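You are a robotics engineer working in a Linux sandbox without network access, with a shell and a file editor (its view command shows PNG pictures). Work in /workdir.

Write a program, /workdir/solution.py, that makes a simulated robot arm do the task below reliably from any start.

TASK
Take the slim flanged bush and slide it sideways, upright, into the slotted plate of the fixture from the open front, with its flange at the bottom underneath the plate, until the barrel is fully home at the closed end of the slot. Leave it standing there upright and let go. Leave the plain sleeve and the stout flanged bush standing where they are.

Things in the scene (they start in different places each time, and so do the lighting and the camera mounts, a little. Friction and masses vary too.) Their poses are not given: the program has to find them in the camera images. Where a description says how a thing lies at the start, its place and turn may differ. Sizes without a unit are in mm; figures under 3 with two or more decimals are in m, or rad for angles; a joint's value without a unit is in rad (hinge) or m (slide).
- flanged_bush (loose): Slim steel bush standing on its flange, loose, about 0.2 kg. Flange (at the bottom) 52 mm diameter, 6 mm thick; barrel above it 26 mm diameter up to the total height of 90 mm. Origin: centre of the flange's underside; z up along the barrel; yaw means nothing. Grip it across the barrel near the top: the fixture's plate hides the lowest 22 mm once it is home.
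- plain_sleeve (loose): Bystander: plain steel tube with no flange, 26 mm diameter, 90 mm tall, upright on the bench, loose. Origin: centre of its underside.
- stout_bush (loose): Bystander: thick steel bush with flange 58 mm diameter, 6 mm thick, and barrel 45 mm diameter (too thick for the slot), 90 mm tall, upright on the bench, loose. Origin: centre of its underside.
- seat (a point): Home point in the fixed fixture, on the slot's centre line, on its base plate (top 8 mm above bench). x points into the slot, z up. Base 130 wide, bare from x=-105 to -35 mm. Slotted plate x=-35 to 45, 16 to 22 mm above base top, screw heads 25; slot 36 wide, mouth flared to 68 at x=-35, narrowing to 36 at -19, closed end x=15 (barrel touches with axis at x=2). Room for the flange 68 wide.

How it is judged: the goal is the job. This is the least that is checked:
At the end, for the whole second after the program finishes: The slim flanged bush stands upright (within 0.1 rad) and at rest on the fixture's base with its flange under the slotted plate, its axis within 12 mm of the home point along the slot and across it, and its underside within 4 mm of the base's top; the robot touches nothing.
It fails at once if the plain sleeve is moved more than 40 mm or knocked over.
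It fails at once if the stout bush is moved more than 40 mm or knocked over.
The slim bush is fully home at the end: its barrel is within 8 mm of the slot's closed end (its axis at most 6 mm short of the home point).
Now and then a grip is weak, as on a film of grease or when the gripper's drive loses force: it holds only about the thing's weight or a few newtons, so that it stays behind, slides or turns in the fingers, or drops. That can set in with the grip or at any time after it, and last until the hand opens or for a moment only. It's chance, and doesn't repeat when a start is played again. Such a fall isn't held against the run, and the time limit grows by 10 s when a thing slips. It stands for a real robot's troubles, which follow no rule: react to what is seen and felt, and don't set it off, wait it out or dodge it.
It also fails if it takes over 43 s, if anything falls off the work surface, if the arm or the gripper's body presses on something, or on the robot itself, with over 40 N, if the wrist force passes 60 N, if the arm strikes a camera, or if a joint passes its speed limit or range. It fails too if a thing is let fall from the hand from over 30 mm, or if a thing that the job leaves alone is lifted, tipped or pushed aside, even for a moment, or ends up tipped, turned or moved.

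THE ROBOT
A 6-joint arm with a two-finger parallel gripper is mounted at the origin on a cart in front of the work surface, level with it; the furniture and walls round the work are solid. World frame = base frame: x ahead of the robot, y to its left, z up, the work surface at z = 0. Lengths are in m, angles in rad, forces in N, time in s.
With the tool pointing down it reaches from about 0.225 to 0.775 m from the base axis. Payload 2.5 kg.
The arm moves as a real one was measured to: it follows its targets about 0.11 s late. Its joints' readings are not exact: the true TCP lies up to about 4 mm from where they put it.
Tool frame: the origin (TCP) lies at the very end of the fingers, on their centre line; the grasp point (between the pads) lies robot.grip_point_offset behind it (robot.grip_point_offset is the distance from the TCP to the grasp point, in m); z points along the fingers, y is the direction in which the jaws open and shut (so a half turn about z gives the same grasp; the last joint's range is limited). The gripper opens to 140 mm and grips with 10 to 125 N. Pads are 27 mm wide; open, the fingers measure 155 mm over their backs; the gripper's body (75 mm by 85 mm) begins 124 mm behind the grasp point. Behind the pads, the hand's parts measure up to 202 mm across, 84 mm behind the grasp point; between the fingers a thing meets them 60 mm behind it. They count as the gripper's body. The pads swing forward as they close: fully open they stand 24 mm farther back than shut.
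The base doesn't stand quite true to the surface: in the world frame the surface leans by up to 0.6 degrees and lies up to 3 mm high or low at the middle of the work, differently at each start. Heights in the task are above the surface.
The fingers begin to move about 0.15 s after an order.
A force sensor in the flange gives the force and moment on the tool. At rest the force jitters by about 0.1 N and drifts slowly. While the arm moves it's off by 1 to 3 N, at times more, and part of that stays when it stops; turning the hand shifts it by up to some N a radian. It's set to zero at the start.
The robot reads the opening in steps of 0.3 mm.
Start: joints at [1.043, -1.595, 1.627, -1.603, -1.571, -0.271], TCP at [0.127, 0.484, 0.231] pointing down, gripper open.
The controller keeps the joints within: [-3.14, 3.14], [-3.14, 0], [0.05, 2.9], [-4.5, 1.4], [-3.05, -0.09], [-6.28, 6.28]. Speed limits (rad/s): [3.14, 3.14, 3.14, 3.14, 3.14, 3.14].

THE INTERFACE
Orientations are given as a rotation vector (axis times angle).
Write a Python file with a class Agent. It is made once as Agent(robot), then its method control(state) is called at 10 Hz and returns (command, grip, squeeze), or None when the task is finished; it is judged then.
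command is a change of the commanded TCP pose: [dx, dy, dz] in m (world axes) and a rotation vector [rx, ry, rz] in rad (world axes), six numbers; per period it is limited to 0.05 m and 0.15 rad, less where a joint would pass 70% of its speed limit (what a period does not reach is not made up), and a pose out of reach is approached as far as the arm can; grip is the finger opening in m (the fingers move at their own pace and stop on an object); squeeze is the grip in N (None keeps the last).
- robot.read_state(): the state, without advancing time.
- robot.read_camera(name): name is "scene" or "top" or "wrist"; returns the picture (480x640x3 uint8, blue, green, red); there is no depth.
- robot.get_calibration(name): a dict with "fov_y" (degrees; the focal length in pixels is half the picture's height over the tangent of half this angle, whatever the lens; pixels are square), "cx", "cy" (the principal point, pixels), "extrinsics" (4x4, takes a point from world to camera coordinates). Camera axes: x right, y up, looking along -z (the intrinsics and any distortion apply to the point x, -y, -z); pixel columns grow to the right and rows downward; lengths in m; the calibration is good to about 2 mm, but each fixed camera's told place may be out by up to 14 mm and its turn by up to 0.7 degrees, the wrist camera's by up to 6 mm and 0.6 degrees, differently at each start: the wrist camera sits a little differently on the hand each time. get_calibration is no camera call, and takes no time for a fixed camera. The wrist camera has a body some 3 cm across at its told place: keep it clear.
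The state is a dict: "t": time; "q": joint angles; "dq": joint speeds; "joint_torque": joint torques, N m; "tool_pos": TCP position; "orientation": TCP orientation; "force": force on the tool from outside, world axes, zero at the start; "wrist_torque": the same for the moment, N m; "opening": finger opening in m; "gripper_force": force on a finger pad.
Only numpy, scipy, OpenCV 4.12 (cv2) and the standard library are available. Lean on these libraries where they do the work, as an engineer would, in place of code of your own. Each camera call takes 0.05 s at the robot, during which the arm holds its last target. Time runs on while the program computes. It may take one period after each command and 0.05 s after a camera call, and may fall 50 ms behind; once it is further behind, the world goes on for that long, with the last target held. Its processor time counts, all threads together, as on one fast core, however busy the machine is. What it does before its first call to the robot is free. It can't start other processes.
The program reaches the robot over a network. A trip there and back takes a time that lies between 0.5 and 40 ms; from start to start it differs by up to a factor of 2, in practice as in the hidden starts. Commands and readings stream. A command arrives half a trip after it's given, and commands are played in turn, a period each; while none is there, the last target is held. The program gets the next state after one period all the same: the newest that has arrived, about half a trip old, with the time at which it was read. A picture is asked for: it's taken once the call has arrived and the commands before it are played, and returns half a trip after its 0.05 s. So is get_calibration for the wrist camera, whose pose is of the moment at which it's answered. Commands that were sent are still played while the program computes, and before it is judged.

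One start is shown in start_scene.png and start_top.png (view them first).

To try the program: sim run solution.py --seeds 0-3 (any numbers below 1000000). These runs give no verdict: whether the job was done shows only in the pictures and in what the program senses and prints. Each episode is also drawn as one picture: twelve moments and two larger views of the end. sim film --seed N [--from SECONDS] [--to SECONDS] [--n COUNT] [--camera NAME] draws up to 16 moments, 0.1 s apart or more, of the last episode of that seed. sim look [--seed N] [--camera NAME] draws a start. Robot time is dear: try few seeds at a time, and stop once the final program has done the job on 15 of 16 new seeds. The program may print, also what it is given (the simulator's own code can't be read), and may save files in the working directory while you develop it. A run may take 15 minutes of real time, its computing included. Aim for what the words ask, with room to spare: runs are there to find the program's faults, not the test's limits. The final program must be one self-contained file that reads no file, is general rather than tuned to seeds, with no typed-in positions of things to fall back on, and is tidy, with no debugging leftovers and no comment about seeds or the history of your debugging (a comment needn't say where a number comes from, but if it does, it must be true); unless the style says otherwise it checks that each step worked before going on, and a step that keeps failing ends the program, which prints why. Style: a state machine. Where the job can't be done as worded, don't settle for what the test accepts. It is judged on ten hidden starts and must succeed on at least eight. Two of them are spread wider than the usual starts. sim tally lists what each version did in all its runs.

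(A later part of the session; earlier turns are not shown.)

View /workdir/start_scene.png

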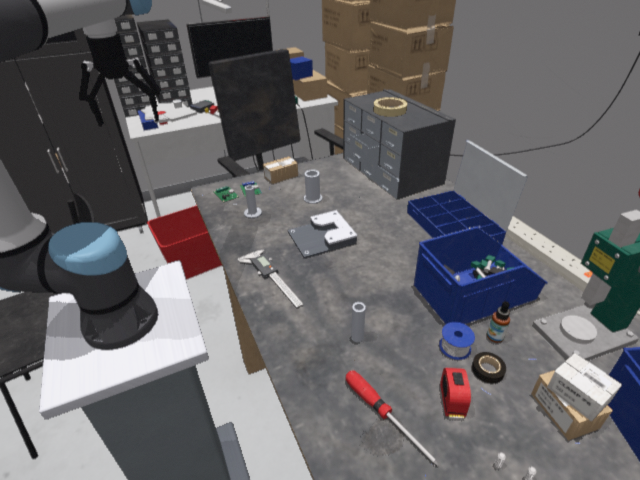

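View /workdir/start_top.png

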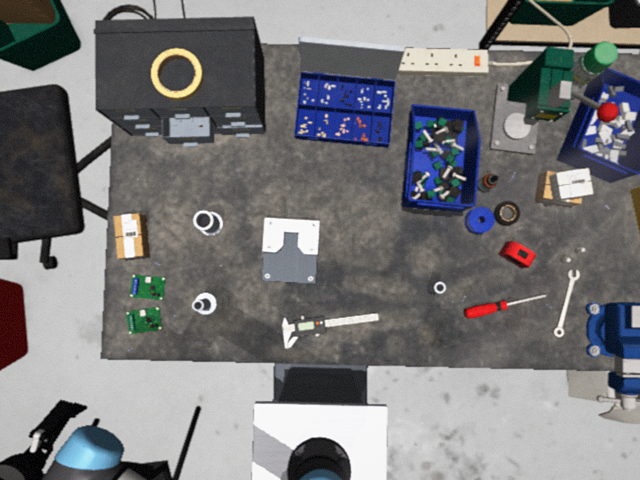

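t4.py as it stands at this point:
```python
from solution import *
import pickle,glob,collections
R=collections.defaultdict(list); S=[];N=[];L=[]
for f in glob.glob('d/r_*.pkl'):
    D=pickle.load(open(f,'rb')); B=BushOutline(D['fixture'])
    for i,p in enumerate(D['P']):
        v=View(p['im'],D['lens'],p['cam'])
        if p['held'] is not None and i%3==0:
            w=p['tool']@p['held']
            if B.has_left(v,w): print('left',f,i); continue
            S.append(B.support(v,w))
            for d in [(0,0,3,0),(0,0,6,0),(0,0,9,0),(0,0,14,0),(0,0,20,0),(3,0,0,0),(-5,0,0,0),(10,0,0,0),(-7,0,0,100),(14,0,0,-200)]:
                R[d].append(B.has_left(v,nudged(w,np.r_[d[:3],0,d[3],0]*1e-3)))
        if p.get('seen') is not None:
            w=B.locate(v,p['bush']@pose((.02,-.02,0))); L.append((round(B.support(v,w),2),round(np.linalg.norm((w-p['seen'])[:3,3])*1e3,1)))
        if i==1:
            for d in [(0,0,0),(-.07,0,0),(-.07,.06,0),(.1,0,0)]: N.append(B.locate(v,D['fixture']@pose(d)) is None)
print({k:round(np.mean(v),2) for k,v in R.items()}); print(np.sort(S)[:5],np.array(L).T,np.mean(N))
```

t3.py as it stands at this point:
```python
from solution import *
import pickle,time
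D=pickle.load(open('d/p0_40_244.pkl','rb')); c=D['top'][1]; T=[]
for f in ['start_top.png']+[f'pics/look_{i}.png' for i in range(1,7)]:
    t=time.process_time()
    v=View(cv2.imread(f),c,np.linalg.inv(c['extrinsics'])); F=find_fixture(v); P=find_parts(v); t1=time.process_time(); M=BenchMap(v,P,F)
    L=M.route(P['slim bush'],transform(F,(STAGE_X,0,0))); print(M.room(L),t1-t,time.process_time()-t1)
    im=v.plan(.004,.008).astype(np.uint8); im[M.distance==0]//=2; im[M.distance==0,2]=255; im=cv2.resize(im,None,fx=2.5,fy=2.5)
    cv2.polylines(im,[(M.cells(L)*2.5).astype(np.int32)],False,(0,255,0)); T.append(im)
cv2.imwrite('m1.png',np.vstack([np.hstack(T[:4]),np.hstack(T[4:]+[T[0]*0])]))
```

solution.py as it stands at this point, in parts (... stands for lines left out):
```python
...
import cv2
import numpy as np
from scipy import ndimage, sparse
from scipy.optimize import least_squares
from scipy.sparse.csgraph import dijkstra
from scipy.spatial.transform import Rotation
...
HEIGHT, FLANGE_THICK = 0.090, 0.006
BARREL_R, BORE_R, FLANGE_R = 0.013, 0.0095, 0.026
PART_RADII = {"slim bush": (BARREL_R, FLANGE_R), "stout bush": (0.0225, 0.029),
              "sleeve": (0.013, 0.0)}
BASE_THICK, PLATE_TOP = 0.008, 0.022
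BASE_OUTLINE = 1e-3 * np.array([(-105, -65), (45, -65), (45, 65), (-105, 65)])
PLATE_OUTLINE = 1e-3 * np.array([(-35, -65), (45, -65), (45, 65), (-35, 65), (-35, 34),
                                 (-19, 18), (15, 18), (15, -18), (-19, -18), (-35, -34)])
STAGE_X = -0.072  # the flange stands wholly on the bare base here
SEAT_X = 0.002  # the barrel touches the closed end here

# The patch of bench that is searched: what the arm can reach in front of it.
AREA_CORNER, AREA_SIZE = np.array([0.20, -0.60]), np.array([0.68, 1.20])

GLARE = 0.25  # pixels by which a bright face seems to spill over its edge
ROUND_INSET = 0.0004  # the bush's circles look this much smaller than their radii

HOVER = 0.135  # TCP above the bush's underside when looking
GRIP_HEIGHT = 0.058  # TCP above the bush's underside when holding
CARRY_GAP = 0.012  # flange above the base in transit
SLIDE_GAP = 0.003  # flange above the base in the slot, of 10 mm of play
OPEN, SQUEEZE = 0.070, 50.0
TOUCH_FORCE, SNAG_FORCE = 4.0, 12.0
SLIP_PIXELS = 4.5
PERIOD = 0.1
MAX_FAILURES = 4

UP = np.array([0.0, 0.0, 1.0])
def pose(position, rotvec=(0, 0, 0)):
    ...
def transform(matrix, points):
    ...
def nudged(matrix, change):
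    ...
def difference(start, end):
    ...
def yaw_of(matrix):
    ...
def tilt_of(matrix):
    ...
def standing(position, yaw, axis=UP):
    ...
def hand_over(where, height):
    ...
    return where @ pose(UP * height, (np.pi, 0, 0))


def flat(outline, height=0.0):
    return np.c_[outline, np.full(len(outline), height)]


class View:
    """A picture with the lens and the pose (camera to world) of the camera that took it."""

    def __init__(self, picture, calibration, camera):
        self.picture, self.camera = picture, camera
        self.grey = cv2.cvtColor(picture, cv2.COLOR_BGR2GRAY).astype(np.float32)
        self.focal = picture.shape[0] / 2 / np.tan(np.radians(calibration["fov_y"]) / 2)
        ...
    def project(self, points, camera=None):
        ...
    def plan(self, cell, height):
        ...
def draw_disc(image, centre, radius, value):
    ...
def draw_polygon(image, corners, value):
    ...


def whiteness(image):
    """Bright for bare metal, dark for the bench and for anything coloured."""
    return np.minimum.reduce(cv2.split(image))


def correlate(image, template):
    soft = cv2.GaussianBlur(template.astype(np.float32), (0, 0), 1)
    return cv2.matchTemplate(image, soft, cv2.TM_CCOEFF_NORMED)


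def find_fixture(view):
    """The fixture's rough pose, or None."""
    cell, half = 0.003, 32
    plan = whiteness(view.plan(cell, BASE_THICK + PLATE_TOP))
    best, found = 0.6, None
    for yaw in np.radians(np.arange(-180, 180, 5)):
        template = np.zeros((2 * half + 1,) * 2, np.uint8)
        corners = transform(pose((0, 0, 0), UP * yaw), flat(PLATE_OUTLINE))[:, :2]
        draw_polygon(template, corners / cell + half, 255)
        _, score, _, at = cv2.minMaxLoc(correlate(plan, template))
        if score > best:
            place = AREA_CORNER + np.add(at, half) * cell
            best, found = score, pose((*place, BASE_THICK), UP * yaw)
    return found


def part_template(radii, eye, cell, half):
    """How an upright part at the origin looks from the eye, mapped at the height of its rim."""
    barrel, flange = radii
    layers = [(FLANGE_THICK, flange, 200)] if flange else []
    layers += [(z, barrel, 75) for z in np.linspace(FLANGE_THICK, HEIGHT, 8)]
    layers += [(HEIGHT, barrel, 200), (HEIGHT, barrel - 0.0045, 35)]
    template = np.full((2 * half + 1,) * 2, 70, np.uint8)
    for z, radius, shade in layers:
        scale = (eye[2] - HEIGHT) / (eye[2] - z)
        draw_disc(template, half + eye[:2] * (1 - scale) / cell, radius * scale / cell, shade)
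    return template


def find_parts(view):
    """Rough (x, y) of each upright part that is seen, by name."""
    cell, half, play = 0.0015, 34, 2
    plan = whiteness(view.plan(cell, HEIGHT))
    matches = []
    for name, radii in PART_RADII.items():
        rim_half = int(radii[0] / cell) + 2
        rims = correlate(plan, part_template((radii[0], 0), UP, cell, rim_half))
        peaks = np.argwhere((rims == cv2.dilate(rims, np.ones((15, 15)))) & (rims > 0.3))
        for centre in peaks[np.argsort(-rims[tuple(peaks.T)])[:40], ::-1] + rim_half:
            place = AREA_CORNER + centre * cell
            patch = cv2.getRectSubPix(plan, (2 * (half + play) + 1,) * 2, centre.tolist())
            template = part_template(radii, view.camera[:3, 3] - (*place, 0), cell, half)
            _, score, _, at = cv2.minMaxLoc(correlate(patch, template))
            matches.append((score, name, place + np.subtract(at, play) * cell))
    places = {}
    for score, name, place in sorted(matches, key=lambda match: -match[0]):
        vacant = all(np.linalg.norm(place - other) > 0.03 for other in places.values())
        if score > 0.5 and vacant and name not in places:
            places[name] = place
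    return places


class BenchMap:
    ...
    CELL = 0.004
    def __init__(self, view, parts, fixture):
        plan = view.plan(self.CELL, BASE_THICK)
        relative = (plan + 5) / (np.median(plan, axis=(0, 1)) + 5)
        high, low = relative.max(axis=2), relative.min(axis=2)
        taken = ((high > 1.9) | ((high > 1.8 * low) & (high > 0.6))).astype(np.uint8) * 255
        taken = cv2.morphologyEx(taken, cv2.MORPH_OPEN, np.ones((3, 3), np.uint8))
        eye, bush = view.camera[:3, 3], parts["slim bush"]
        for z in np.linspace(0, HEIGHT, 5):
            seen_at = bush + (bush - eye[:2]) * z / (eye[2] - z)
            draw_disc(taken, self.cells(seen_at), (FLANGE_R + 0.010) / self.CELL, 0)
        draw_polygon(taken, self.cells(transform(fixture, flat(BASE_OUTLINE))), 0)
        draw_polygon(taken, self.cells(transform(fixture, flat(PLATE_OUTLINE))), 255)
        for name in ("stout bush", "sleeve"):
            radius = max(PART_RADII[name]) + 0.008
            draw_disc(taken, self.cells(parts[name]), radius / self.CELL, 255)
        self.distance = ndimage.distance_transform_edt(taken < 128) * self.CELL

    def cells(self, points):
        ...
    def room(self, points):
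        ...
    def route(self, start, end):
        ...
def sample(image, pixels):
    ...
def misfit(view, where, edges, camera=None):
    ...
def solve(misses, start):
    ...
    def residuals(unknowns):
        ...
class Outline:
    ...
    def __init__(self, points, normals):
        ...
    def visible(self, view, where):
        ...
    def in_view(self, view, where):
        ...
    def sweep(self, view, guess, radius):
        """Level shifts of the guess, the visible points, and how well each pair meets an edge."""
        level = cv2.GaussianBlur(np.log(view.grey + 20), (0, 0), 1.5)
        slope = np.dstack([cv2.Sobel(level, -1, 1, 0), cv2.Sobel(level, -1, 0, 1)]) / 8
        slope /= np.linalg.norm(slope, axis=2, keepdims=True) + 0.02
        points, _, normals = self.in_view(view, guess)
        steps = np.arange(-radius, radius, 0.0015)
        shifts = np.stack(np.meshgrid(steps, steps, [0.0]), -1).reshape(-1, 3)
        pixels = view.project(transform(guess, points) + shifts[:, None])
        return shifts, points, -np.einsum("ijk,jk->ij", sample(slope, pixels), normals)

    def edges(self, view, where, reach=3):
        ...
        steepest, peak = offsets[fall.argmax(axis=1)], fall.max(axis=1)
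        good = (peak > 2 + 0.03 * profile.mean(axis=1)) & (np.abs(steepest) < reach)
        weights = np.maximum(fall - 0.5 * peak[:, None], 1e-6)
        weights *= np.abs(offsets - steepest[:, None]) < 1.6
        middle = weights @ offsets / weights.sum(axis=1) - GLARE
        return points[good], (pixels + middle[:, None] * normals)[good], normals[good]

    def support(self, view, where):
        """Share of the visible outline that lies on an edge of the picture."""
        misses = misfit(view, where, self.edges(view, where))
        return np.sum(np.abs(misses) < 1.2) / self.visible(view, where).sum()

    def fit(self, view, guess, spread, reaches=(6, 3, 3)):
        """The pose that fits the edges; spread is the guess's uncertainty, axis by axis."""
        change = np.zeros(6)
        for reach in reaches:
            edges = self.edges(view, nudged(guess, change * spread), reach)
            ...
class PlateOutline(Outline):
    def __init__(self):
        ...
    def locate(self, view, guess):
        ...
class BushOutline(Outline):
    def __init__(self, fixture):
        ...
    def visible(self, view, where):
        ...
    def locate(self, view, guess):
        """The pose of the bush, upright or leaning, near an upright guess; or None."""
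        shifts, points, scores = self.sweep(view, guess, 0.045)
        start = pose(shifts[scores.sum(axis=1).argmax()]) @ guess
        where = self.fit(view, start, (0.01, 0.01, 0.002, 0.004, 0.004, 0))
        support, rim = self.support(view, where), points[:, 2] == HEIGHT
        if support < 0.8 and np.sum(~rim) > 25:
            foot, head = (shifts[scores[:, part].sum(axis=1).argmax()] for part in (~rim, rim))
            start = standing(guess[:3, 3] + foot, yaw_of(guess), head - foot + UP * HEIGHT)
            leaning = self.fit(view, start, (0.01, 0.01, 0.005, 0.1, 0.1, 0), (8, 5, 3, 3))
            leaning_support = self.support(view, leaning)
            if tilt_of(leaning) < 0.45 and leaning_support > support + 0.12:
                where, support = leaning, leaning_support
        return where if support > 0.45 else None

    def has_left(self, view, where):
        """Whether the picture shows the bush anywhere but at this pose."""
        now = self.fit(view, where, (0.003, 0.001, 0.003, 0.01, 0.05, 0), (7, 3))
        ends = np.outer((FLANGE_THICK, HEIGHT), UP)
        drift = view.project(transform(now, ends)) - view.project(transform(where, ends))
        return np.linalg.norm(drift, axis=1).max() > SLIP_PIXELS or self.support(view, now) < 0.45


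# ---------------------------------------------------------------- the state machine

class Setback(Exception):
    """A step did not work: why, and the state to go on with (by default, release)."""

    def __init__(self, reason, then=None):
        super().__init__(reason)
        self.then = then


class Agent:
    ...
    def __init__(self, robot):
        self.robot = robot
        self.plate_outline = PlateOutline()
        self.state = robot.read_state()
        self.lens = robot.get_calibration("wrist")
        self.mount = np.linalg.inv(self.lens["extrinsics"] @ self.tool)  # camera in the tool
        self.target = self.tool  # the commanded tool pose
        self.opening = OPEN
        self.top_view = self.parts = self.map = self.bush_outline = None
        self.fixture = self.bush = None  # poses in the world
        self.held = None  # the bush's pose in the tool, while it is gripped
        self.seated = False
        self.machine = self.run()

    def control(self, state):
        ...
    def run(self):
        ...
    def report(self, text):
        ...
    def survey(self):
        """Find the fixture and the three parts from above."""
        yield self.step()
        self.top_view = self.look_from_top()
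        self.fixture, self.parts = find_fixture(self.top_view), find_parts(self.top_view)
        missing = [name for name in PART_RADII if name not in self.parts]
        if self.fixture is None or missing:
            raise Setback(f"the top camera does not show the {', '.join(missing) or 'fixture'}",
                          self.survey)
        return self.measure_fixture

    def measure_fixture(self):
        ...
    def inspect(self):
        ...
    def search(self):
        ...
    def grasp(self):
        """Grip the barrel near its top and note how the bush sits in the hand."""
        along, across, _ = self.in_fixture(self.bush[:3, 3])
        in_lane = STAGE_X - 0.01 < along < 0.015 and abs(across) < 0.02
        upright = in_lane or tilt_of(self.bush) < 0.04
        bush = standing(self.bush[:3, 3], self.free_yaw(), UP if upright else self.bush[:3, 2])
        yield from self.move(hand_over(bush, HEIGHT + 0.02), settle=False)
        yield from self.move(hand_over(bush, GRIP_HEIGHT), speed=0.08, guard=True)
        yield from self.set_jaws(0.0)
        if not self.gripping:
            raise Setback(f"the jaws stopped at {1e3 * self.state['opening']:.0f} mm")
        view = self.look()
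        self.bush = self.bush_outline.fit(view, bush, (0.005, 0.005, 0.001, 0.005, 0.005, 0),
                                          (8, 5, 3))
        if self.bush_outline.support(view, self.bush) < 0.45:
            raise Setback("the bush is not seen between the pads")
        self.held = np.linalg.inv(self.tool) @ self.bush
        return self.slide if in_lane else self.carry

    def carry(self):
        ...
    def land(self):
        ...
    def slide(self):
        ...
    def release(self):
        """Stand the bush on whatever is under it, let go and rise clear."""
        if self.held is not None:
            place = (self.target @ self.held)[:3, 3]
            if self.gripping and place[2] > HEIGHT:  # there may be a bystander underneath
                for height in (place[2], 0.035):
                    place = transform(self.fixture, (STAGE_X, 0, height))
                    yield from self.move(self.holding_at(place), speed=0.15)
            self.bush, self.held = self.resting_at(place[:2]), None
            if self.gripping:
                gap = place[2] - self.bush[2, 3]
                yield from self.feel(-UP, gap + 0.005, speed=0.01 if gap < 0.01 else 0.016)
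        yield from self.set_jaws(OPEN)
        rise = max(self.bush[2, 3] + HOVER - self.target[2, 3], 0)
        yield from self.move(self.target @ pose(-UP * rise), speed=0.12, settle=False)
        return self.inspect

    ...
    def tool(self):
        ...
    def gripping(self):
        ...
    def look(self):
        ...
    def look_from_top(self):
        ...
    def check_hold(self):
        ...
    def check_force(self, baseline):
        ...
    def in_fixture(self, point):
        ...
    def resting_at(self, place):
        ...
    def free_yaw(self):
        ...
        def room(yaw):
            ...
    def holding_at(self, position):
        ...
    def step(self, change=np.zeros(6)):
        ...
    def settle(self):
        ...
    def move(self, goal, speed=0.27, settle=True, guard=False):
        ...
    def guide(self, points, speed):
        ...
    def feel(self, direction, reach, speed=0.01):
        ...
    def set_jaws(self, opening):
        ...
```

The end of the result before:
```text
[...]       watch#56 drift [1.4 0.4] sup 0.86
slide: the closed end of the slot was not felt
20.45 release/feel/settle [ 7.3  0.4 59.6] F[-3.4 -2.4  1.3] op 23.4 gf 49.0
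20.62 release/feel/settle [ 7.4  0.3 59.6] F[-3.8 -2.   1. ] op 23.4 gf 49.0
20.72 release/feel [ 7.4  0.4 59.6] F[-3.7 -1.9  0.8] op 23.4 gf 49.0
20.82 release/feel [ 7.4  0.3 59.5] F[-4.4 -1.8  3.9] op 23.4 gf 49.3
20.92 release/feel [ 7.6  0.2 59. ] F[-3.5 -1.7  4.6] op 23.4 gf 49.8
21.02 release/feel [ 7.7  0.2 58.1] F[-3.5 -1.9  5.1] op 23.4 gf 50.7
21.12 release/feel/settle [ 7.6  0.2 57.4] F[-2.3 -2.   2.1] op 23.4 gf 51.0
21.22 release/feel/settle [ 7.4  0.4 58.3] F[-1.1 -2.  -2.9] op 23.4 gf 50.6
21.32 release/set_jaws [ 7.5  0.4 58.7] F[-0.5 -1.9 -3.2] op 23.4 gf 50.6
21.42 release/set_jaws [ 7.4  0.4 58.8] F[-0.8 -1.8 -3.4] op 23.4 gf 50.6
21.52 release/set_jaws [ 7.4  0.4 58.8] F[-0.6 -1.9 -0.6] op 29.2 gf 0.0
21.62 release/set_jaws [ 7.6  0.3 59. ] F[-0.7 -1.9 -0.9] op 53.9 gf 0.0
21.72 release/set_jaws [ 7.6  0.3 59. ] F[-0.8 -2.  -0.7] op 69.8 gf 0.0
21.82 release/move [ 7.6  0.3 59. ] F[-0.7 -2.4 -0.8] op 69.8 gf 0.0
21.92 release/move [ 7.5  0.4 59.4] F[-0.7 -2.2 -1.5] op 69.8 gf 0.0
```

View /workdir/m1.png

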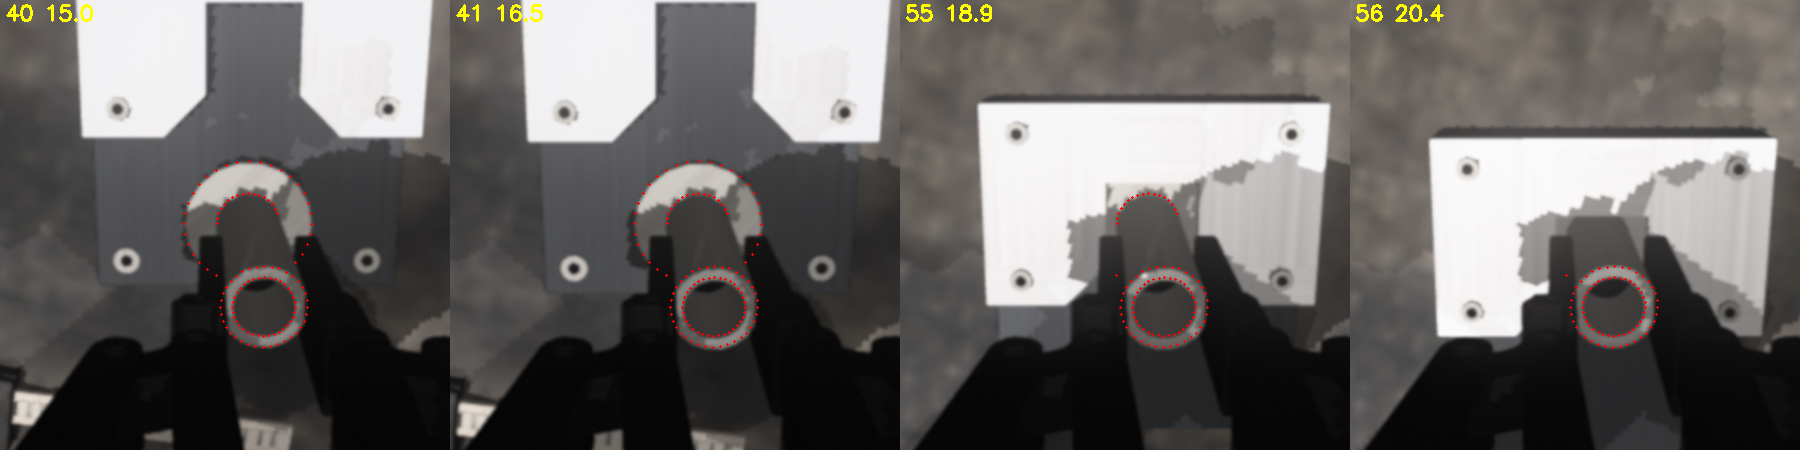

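```bash
cd /workdir; python3 - <<'E'
s=open('solution.py').read()
a=s.index("        ends = np.outer"); b=s.index("\n\n\n# ---------------------------------------------------------------- the state machine")
s=s[:a]+'''        points, pixels, _ = self.in_view(view, where)
        drift = np.linalg.norm(view.project(transform(now, points)) - pixels, axis=1)
        return np.quantile(drift, 0.75) > SLIP_PIXELS or self.support(view, now) < 0.45'''+s[b:]
open('solution.py','w').write(s)
E
python3 t4.py | head -3; sim run solution.py --seeds 200-205
```

```text
{(0, 0, 3, 0): np.float64(0.0), (0, 0, 6, 0): np.float64(0.98), (0, 0, 9, 0): np.float64(1.0), (0, 0, 14, 0): np.float64(1.0), (0, 0, 20, 0): np.float64(1.0), (3, 0, 0, 0): np.float64(1.0), (-5, 0, 0, 0): np.float64(1.0), (10, 0, 0, 0): np.float64(1.0), (-7, 0, 0, 100): np.float64(1.0), (14, 0, 0, -200): np.float64(1.0)}
[0.48913043 0.52542373 0.53333333 0.54237288 0.55172414] [[0.85 0.86 0.79 0.92 0.97 0.94 0.91 0.96 0.78 0.79 0.9  0.96 0.95 0.82
  0.83 0.92 0.9  0.79 0.98 0.83]
seed 200: ran (21.81 s, 0.14 s of it while the program computed)
  peaks (forces smoothed over 0.04 s; joint_speed as a share of its limit): {'wrist_N': 21.94, 'joint_speed': 0.43}
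  printed:
    [20.4 s] done: the bush stands at x = 2.0, y = 0.1 mm; it touches the closed end at x = 2
seed 201: ran (23.29 s, 0.15 s of it while the program computed)
  peaks (forces smoothed over 0.04 s; joint_speed as a share of its limit): {'wrist_N': 11.51, 'joint_speed': 0.43}
  printed:
    [21.9 s] done: the bush stands at x = 2.1, y = -0.2 mm; it touches the closed end at x = 2
seed 202: ran (2.5 s, 0.52 s of it while the program computed)
  peaks (forces smoothed over 0.04 s; joint_speed as a share of its limit): {'wrist_N': 0.34, 'joint_speed': 0.0}
  printed:
    [ 0.1 s] survey: the top camera does not show the sleeve
    [ 0.4 s] survey: the top camera does not show the sleeve
    [ 0.7 s] survey: the top camera does not show the sleeve
    [ 1.0 s] survey: the top camera does not show the sleeve
    [ 1.0 s] giving up, survey keeps failing: the top camera does not show the sleeve
seed 203: ran (2.52 s, 0.53 s of it while the program computed)
  peaks (forces smoothed over 0.04 s; joint_speed as a share of its limit): {'wrist_N': 0.33, 'joint_speed': 0.0}
  printed:
    [ 0.1 s] survey: the top camera does not show the sleeve
    [ 0.4 s] survey: the top camera does not show the sleeve
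    [ 0.7 s] survey: the top camera does not show the sleeve
    [ 1.0 s] survey: the top camera does not show the sleeve
    [ 1.0 s] giving up, survey keeps failing: the top camera does not show the sleeve
seed 204: ran (20.36 s, 0.14 s of it while the program computed)
  peaks (forces smoothed over 0.04 s; joint_speed as a share of its limit): {'wrist_N': 13.64, 'joint_speed': 0.43}
  printed:
    [19.0 s] done: the bush stands at x = 2.3, y = -0.2 mm; it touches the closed end at x = 2
seed 205: ran (21.82 s, 0.14 s of it while the program computed)
  peaks (forces smoothed over 0.04 s; joint_speed as a share of its limit): {'wrist_N': 15.94, 'joint_speed': 0.43}
  printed:
    [20.5 s] done: the bush stands at x = 2.4, y = -0.1 mm; it touches the closed end at x = 2
seed 200 drawn, picture: /workdir/pics/film_24_200.png
seed 201 drawn, picture: /workdir/pics/film_24_201.png
seed 202 drawn, picture: /workdir/pics/film_24_202.png
seed 203 drawn, picture: /workdir/pics/film_24_203.png
seed 204 drawn, picture: /workdir/pics/film_24_204.png
seed 205 drawn, picture: /workdir/pics/film_24_205.png
6 run
```

```bash
cd /workdir; mkdir -p tops; for s in 202 203 $(seq 300 339); do cp $(sim look --seed $s --camera top | grep -o '/workdir.*png') tops/$s.png; done; python3 -c "
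import cv2,numpy as np
cv2.imwrite('m1.png',np.vstack([cv2.resize(cv2.imread(f'tops/{s}.png')[140:360,110:530],None,fx=3,fy=3,interpolation=cv2.INTER_CUBIC) for s in (202,203)]))"
```

View /workdir/m1.png

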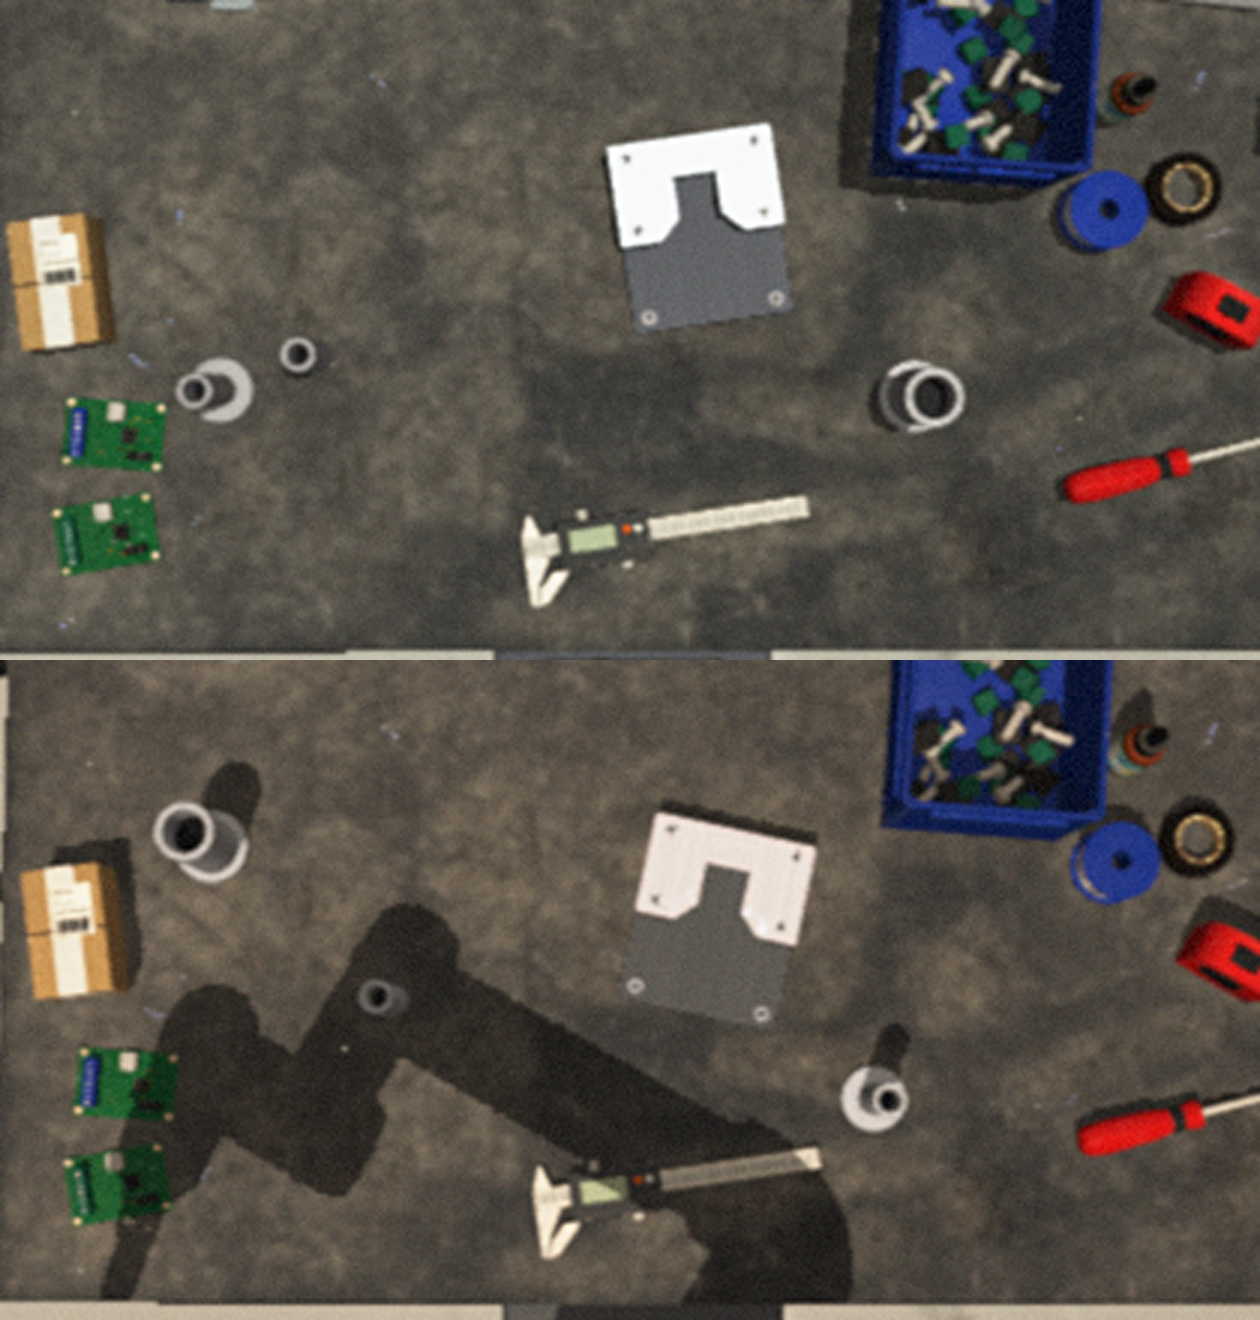

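```bash
cd /workdir; for i in 1 2 3 4 5 6; do cp pics/look_$i.png tops/$i.png; done; cp start_top.png tops/0.png; cat > t5.py <<'E'
from solution import *
import pickle,glob,sys
c=pickle.load(open('d/p0_40_244.pkl','rb'))['top'][1]
def slopes(im,s,eps):
    level=cv2.GaussianBlur(np.log(im.astype(np.float32)+20),(0,0),s)
    g=np.dstack([cv2.Sobel(level,-1,1,0),cv2.Sobel(level,-1,0,1)])/8
    return g/(np.linalg.norm(g,axis=2,keepdims=True)+eps)
def fp(view,mode):
    cell, half, play = 0.0015, 40, 2
    plan = whiteness(view.plan(cell, HEIGHT)); matches=[]
    F={'lin':lambda:plan,'log':lambda:np.log(plan+20),'g':lambda:slopes(plan,.7,.05),'g2':lambda:slopes(plan,.7,.12)}[mode]()
    for name, radii in PART_RADII.items():
        rim_half = int(radii[0] / cell) + 2
        rims = correlate(plan, part_template((radii[0], 0), UP, cell, rim_half))
        peaks = np.argwhere((rims == cv2.dilate(rims, np.ones((15, 15)))) & (rims > 0.3))
        for rank,centre in enumerate(peaks[np.argsort(-rims[tuple(peaks.T)])[:60], ::-1] + rim_half):
            place = AREA_CORNER + centre * cell
            patch = cv2.merge([cv2.getRectSubPix(q, (2 * (half + play) + 1,) * 2, centre.tolist()) for q in cv2.split(F)])
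            t = part_template(radii, view.camera[:3, 3] - (*place, 0), cell, half)
            mask=cv2.dilate(np.uint8(t!=70),cv2.getStructuringElement(cv2.MORPH_ELLIPSE,(9,9)))
            t=cv2.GaussianBlur(np.float32(t),(0,0),1)
            t={'lin':lambda:t,'log':lambda:np.log(t+20),'g':lambda:slopes(t,.7,.05),'g2':lambda:slopes(t,.7,.12)}[mode]()
            _, score, _, at = cv2.minMaxLoc(np.nan_to_num(cv2.matchTemplate(patch,t,cv2.TM_CCOEFF_NORMED if mode[0]=='l' else cv2.TM_CCORR_NORMED,mask=mask)))
            matches.append((score, name, place + np.subtract(at, play) * cell,rank))
    P={};S={};Fa={};R={}
    for score,name,place,rank in sorted(matches,key=lambda m:-m[0]):
        if all(np.linalg.norm(place-o)>.03 for o in P.values()) and name not in P: P[name]=place;S[name]=score;R[name]=rank
    for n in P: Fa[n]=max(s for s,k,p,_ in matches if k==n and np.linalg.norm(p-P[n])>.03)
    return [[d[n] for n in PART_RADII] for d in (S,Fa,R)],P
fs=sorted(glob.glob('tops/*.png')); np.set_printoptions(precision=2,suppress=True,linewidth=160)
V=[View(cv2.imread(f),c,np.linalg.inv(c['extrinsics'])) for f in fs]
for mode in ['lin','log','g','g2']:
    O=[fp(v,mode) for v in V]; A=np.array([o[0] for o in O])
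    print(mode,'true min',A[:,0].min(0),[fs[i] for i in A[:,0].argmin(0)],'false max',A[:,1].max(0),'margin',(A[:,0]-A[:,1]).min(0),'rank',A[:,2].max(0))
for n in ['stout bush','sleeve']: print(n,sorted((round(np.linalg.norm(o[1][n]-o[1]['slim bush'])*1e3),f[5:-4]) for o,f in zip(O,fs))[:6])
print(np.array([o[1]['slim bush'] for o in O]).T)
E
python3 t5.py
```

```text
lin true min [0.75 0.58 0.82] ['tops/333.png', 'tops/314.png', 'tops/311.png'] false max [0.53 0.48 0.65] margin [0.25 0.16 0.22] rank [2. 0. 0.]
log true min [0.75 0.58 0.78] ['tops/333.png', 'tops/314.png', 'tops/302.png'] false max [0.51 0.58 0.59] margin [0.27 0.08 0.22] rank [2. 0. 0.]
g true min [0.74 0.63 0.68] ['tops/319.png', 'tops/314.png', 'tops/302.png'] false max [0.64 0.49 0.63] margin [0.23 0.2  0.11] rank [2. 0. 0.]
g2 true min [0.77 0.65 0.75] ['tops/333.png', 'tops/314.png', 'tops/302.png'] false max [0.65 0.47 0.68] margin [0.23 0.24 0.15] rank [2. 0. 0.]
stout bush [(97, '1'), (104, '4'), (107, '326'), (117, '332'), (119, '6'), (149, '2')]
sleeve [(71, '330'), (72, '315'), (80, '337'), (83, '202'), (94, '333'), (117, '303')]
[[ 0.35  0.49  0.6   0.43  0.38  0.54  0.55  0.38  0.47  0.48  0.41  0.35  0.37  0.35  0.45  0.43  0.46  0.43  0.42  0.55  0.59  0.48  0.52  0.55  0.41  0.43
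   0.42  0.38  0.52  0.54  0.57  0.48  0.58  0.41  0.51  0.35  0.49  0.41  0.46  0.46  0.4   0.53  0.4   0.5   0.4   0.4   0.52  0.58  0.49]
 [ 0.31  0.25  0.23  0.36 -0.16 -0.22  0.26  0.24 -0.28  0.17 -0.24 -0.17  0.18 -0.19  0.21 -0.13 -0.33  0.17 -0.3   0.16  0.2   0.21 -0.16  0.38 -0.28 -0.29
  -0.15 -0.14  0.11 -0.21  0.26 -0.35  0.23 -0.14 -0.2   0.21  0.28 -0.25  0.3   0.35 -0.21  0.14 -0.19  0.27 -0.1  -0.19  0.28  0.21  0.23]]
```

```bash
cd /workdir; python3 - <<'E'
s=open('solution.py').read()
def rep(a,b):
    global s
    assert s.count(a)==1,a
    s=s.replace(a,b)
a=s.index("def correlate"); b=s.index("def find_fixture")
s=s[:a]+'''def likeness(slopes, template, background):
    """For each place in a field of slopes, how well the edges of a drawn template match."""
    near = cv2.dilate(np.uint8(template != background), np.ones((7, 7), np.uint8))
    drawn = edge_slopes(cv2.GaussianBlur(np.float32(template), (0, 0), 1))
    return np.nan_to_num(cv2.matchTemplate(slopes, drawn, cv2.TM_CCORR_NORMED, mask=near),
                         posinf=0, neginf=0)


'''+s[b:]
rep('''class View:''','''def edge_slopes(grey, blur=0.7, knee=0.12):
    """Gradients of log brightness, levelled off above a knee, so that shadows matter little."""
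    level = cv2.GaussianBlur(np.log(grey + 20), (0, 0), blur)
    slopes = np.dstack([cv2.Sobel(level, -1, 1, 0), cv2.Sobel(level, -1, 0, 1)]) / 8
    return slopes / (np.linalg.norm(slopes, axis=2, keepdims=True) + knee)


class View:''')
rep('''        level = cv2.GaussianBlur(np.log(view.grey + 20), (0, 0), 1.5)
        slope = np.dstack([cv2.Sobel(level, -1, 1, 0), cv2.Sobel(level, -1, 0, 1)]) / 8
        slope /= np.linalg.norm(slope, axis=2, keepdims=True) + 0.02
''','''        slopes = edge_slopes(view.grey, blur=1.5, knee=0.02)
''')
rep("sample(slope, pixels)","sample(slopes, pixels)")
rep('''    plan = whiteness(view.plan(cell, BASE_THICK + PLATE_TOP))
    best, found = 0.6, None
    for yaw in np.radians(np.arange(-180, 180, 5)):
        template = np.zeros((2 * half + 1,) * 2, np.uint8)''','''    slopes = edge_slopes(whiteness(view.plan(cell, BASE_THICK + PLATE_TOP)))
    best, found = 0.55, None
    for yaw in np.radians(np.arange(-180, 180, 5)):
        template = np.full((2 * half + 1,) * 2, BENCH_SHADE, np.uint8)''')
rep("cell, half = 0.003, 32","cell, half = 0.005, 21")
rep("corners / cell + half, 255)","corners / cell + half, FACE_SHADE)")
rep("cv2.minMaxLoc(correlate(plan, template))","cv2.minMaxLoc(likeness(slopes, template))")
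rep("def likeness(slopes, template, background)","def likeness(slopes, template)"); rep("template != background","template != BENCH_SHADE")
rep("flange, 200)]","flange, FACE_SHADE)]"); rep("barrel, 75)","barrel, WALL_SHADE)"); rep("barrel, 200), (HEIGHT, barrel - 0.0045, 35)","barrel, FACE_SHADE), (HEIGHT, barrel - 0.0045, BORE_SHADE)"); rep("* 2, 70, np","* 2, BENCH_SHADE, np")
rep("GLARE = 0.25","BENCH_SHADE, FACE_SHADE, WALL_SHADE, BORE_SHADE = 70, 200, 75, 35  # greys of drawn templates\nGLARE = 0.25")
a=s.index("    cell, half, play"); b=s.index("    places = {}")
s=s[:a]+'''    cell, half, play = 0.0015, 40, 2
    plan = whiteness(view.plan(cell, HEIGHT))
    matches = []
    for name, radii in PART_RADII.items():
        rim_half = int(radii[0] / cell) + 2
        rim = np.float32(part_template((radii[0], 0), UP, cell, rim_half))
        rims = cv2.matchTemplate(plan, cv2.GaussianBlur(rim, (0, 0), 1), cv2.TM_CCOEFF_NORMED)
        peaks = np.argwhere((rims == cv2.dilate(rims, np.ones((15, 15)))) & (rims > 0.2))
        for centre in peaks[np.argsort(-rims[tuple(peaks.T)])[:150], ::-1] + rim_half:
            place = AREA_CORNER + centre * cell
            patch = cv2.getRectSubPix(plan, (2 * (half + play) + 1,) * 2, centre.tolist())
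            template = part_template(radii, view.camera[:3, 3] - (*place, 0), cell, half)
            _, score, _, at = cv2.minMaxLoc(likeness(edge_slopes(patch), template))
            matches.append((score, name, place + np.subtract(at, play) * cell))
'''+s[b:]
rep('''        if self.fixture is None or missing:
''','''        if self.fixture is None or missing:
            yield from self.move(pose(UP * 0.04, UP * 0.2) @ self.target)  # shifts the shadows
''')
rep('''        taken = ((high > 1.9) | ((high > 1.8 * low) & (high > 0.6))).astype(np.uint8) * 255
''','''        around = cv2.medianBlur(np.uint8(np.minimum(high, 1) * 255), 25) / 255  # below 1 in shade
        bright, coloured = high > 1.9 * around, (high > 1.8 * low) & (high > 0.6 * around)
        taken = np.uint8(bright | coloured) * 255
''') if 0 else None
# flange check
rep('''    def support(self, view, where):
        """Share of the visible outline that lies on an edge of the picture."""
        misses = misfit(view, where, self.edges(view, where))
        return np.sum(np.abs(misses) < 1.2) / self.visible(view, where).sum()
''','''    def confirmed(self, view, where):
        """The points of the outline that lie on an edge of the picture."""
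        edges = self.edges(view, where)
        return edges[0][np.abs(misfit(view, where, edges)) < 1.2]

    def support(self, view, where):
        """Share of the visible outline that is confirmed."""
        return len(self.confirmed(view, where)) / self.visible(view, where).sum()
''')
rep('''        if support < 0.8 and np.sum(~rim) > 25:
''','''        flange_shows = np.sum(~rim) > 25
        if support < 0.8 and flange_shows:
''')
rep('''        return where if support > 0.45 else None
''','''        expected = np.sum(self.in_view(view, where)[0][:, 2] == FLANGE_THICK)
        found = np.sum(self.confirmed(view, where)[:, 2] == FLANGE_THICK)
        flangeless = expected > 25 and found < 0.4 * expected
        return where if support > 0.45 and not flangeless else None
''')
rep('''        flange_shows = np.sum(~rim) > 25
        if support < 0.8 and flange_shows:
''','''        if support < 0.8 and np.sum(~rim) > 25:
''')
rep("OPEN, SQUEEZE = 0.070, 50.0","WIDE, OPEN = 0.090, 0.054  # jaws when looking, and when round the barrel\nSQUEEZE = 50.0")
rep("self.opening = OPEN\n","self.opening = WIDE\n")
rep('''        yield from self.move(hand_over(bush, HEIGHT + 0.02)''','''        self.opening = OPEN
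        yield from self.move(hand_over(bush, HEIGHT + 0.02)''')
rep('''settle=False)
        return self.inspect''','''settle=False)
        self.opening = WIDE
        return self.inspect''')
open('solution.py','w').write(s)
E
cat > t6.py <<'E'
from solution import *
import pickle,glob,time,u
D=pickle.load(open('d/p0_40_244.pkl','rb')); c=D['top'][1]; rng=np.random.default_rng(0)
X=cv2.triangulatePoints(u.P(c),u.P(D['scene'][1]),np.array([[406.],[187]]),np.array([[402.],[234]])); print('bin corner',(X[:3]/X[3]).T)
bad=0;n=0;T=[];rooms=[]
for f in sorted(glob.glob('tops/*.png')):
    im=cv2.imread(f); v=View(im,c,np.linalg.inv(c['extrinsics'])); t=time.process_time(); F=find_fixture(v);P=find_parts(v); t=time.process_time()-t
    M=BenchMap(v,P,F); L=M.route(P['slim bush'],transform(F,(STAGE_X,0,0))); rooms.append((round(M.room(L)*1e3),round(np.linalg.norm(np.diff(L,axis=0),axis=1).sum()*1e3),f[5:-4]))
    o=im.copy(); cv2.polylines(o,[np.int32(v.project(flat(L,.01)))],False,(0,255,0)); cv2.polylines(o,[np.int32(v.project(transform(F,flat(PLATE_OUTLINE,.022))))],True,(0,0,255))
    for k,col in zip(PART_RADII,[(0,255,0),(0,0,255),(255,255,0)]): cv2.circle(o,np.int32(v.project((*P[k],.05))).tolist(),20,col)
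    T.append(cv2.resize(o[130:350,130:510],None,fx=.74,fy=.74,interpolation=cv2.INTER_AREA))
    for k in list(P)+['fix']:
        q=v.project((*P[k],.07) if k in P else F[:3,3])+rng.normal(0,3,2); a=rng.uniform(0,6.3); yy,xx=np.mgrid[:480,:640]; d=(xx-q[0])*np.cos(a)+(yy-q[1])*np.sin(a)
        sh=cv2.GaussianBlur(np.where((d>0)&(d<60),.4,1),(0,0),.7); v2=View(np.uint8(im*sh[...,None]),c,v.camera); n+=1
        if k=='fix':
            F2=find_fixture(v2); e=None if F2 is None else np.abs(F2-F)[:3,3].max()
        else:
            P2=find_parts(v2); e=np.linalg.norm(P2[k]-P[k]) if k in P2 else None
        if e is None or e>.008: print(f,k,e); bad+=1
print(bad,n,t,sorted(rooms)[:8],sorted(rooms,key=lambda r:-r[1])[:3])
cv2.imwrite('m1.png',np.vstack([np.hstack(T[i:i+7]) for i in range(0,49,7)]))
E
python3 t6.py; python3 t4.py
```

View /workdir/m1.png

```text
bin corner [[ 0.61746573 -0.16289622  0.12270381]]
0 196 1.457247805999998 [(43, 206, '324'), (45, 212, '326'), (46, 241, '2'), (47, 157, '335'), (47, 181, '309'), (47, 195, '336'), (47, 217, '307'), (47, 220, '305')] [(47, 496, '333'), (48, 469, '317'), (48, 455, '318')]
{(0, 0, 3, 0): np.float64(0.0), (0, 0, 6, 0): np.float64(0.98), (0, 0, 9, 0): np.float64(1.0), (0, 0, 14, 0): np.float64(1.0), (0, 0, 20, 0): np.float64(1.0), (3, 0, 0, 0): np.float64(1.0), (-5, 0, 0, 0): np.float64(1.0), (10, 0, 0, 0): np.float64(1.0), (-7, 0, 0, 100): np.float64(1.0), (14, 0, 0, -200): np.float64(1.0)}
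[0.48913043 0.52542373 0.53333333 0.54237288 0.55172414] [[0.85 0.86 0.79 0.92 0.97 0.94 0.91 0.96 0.78 0.79 0.9  0.96 0.95 0.82
  0.83 0.92 0.9  0.79 0.98 0.83]
 [0.   0.2  0.4  0.   0.   0.   0.   0.   0.   0.   0.   0.   0.   0.
  0.   0.1  0.   0.1  0.   0.  ]] 1.0
```

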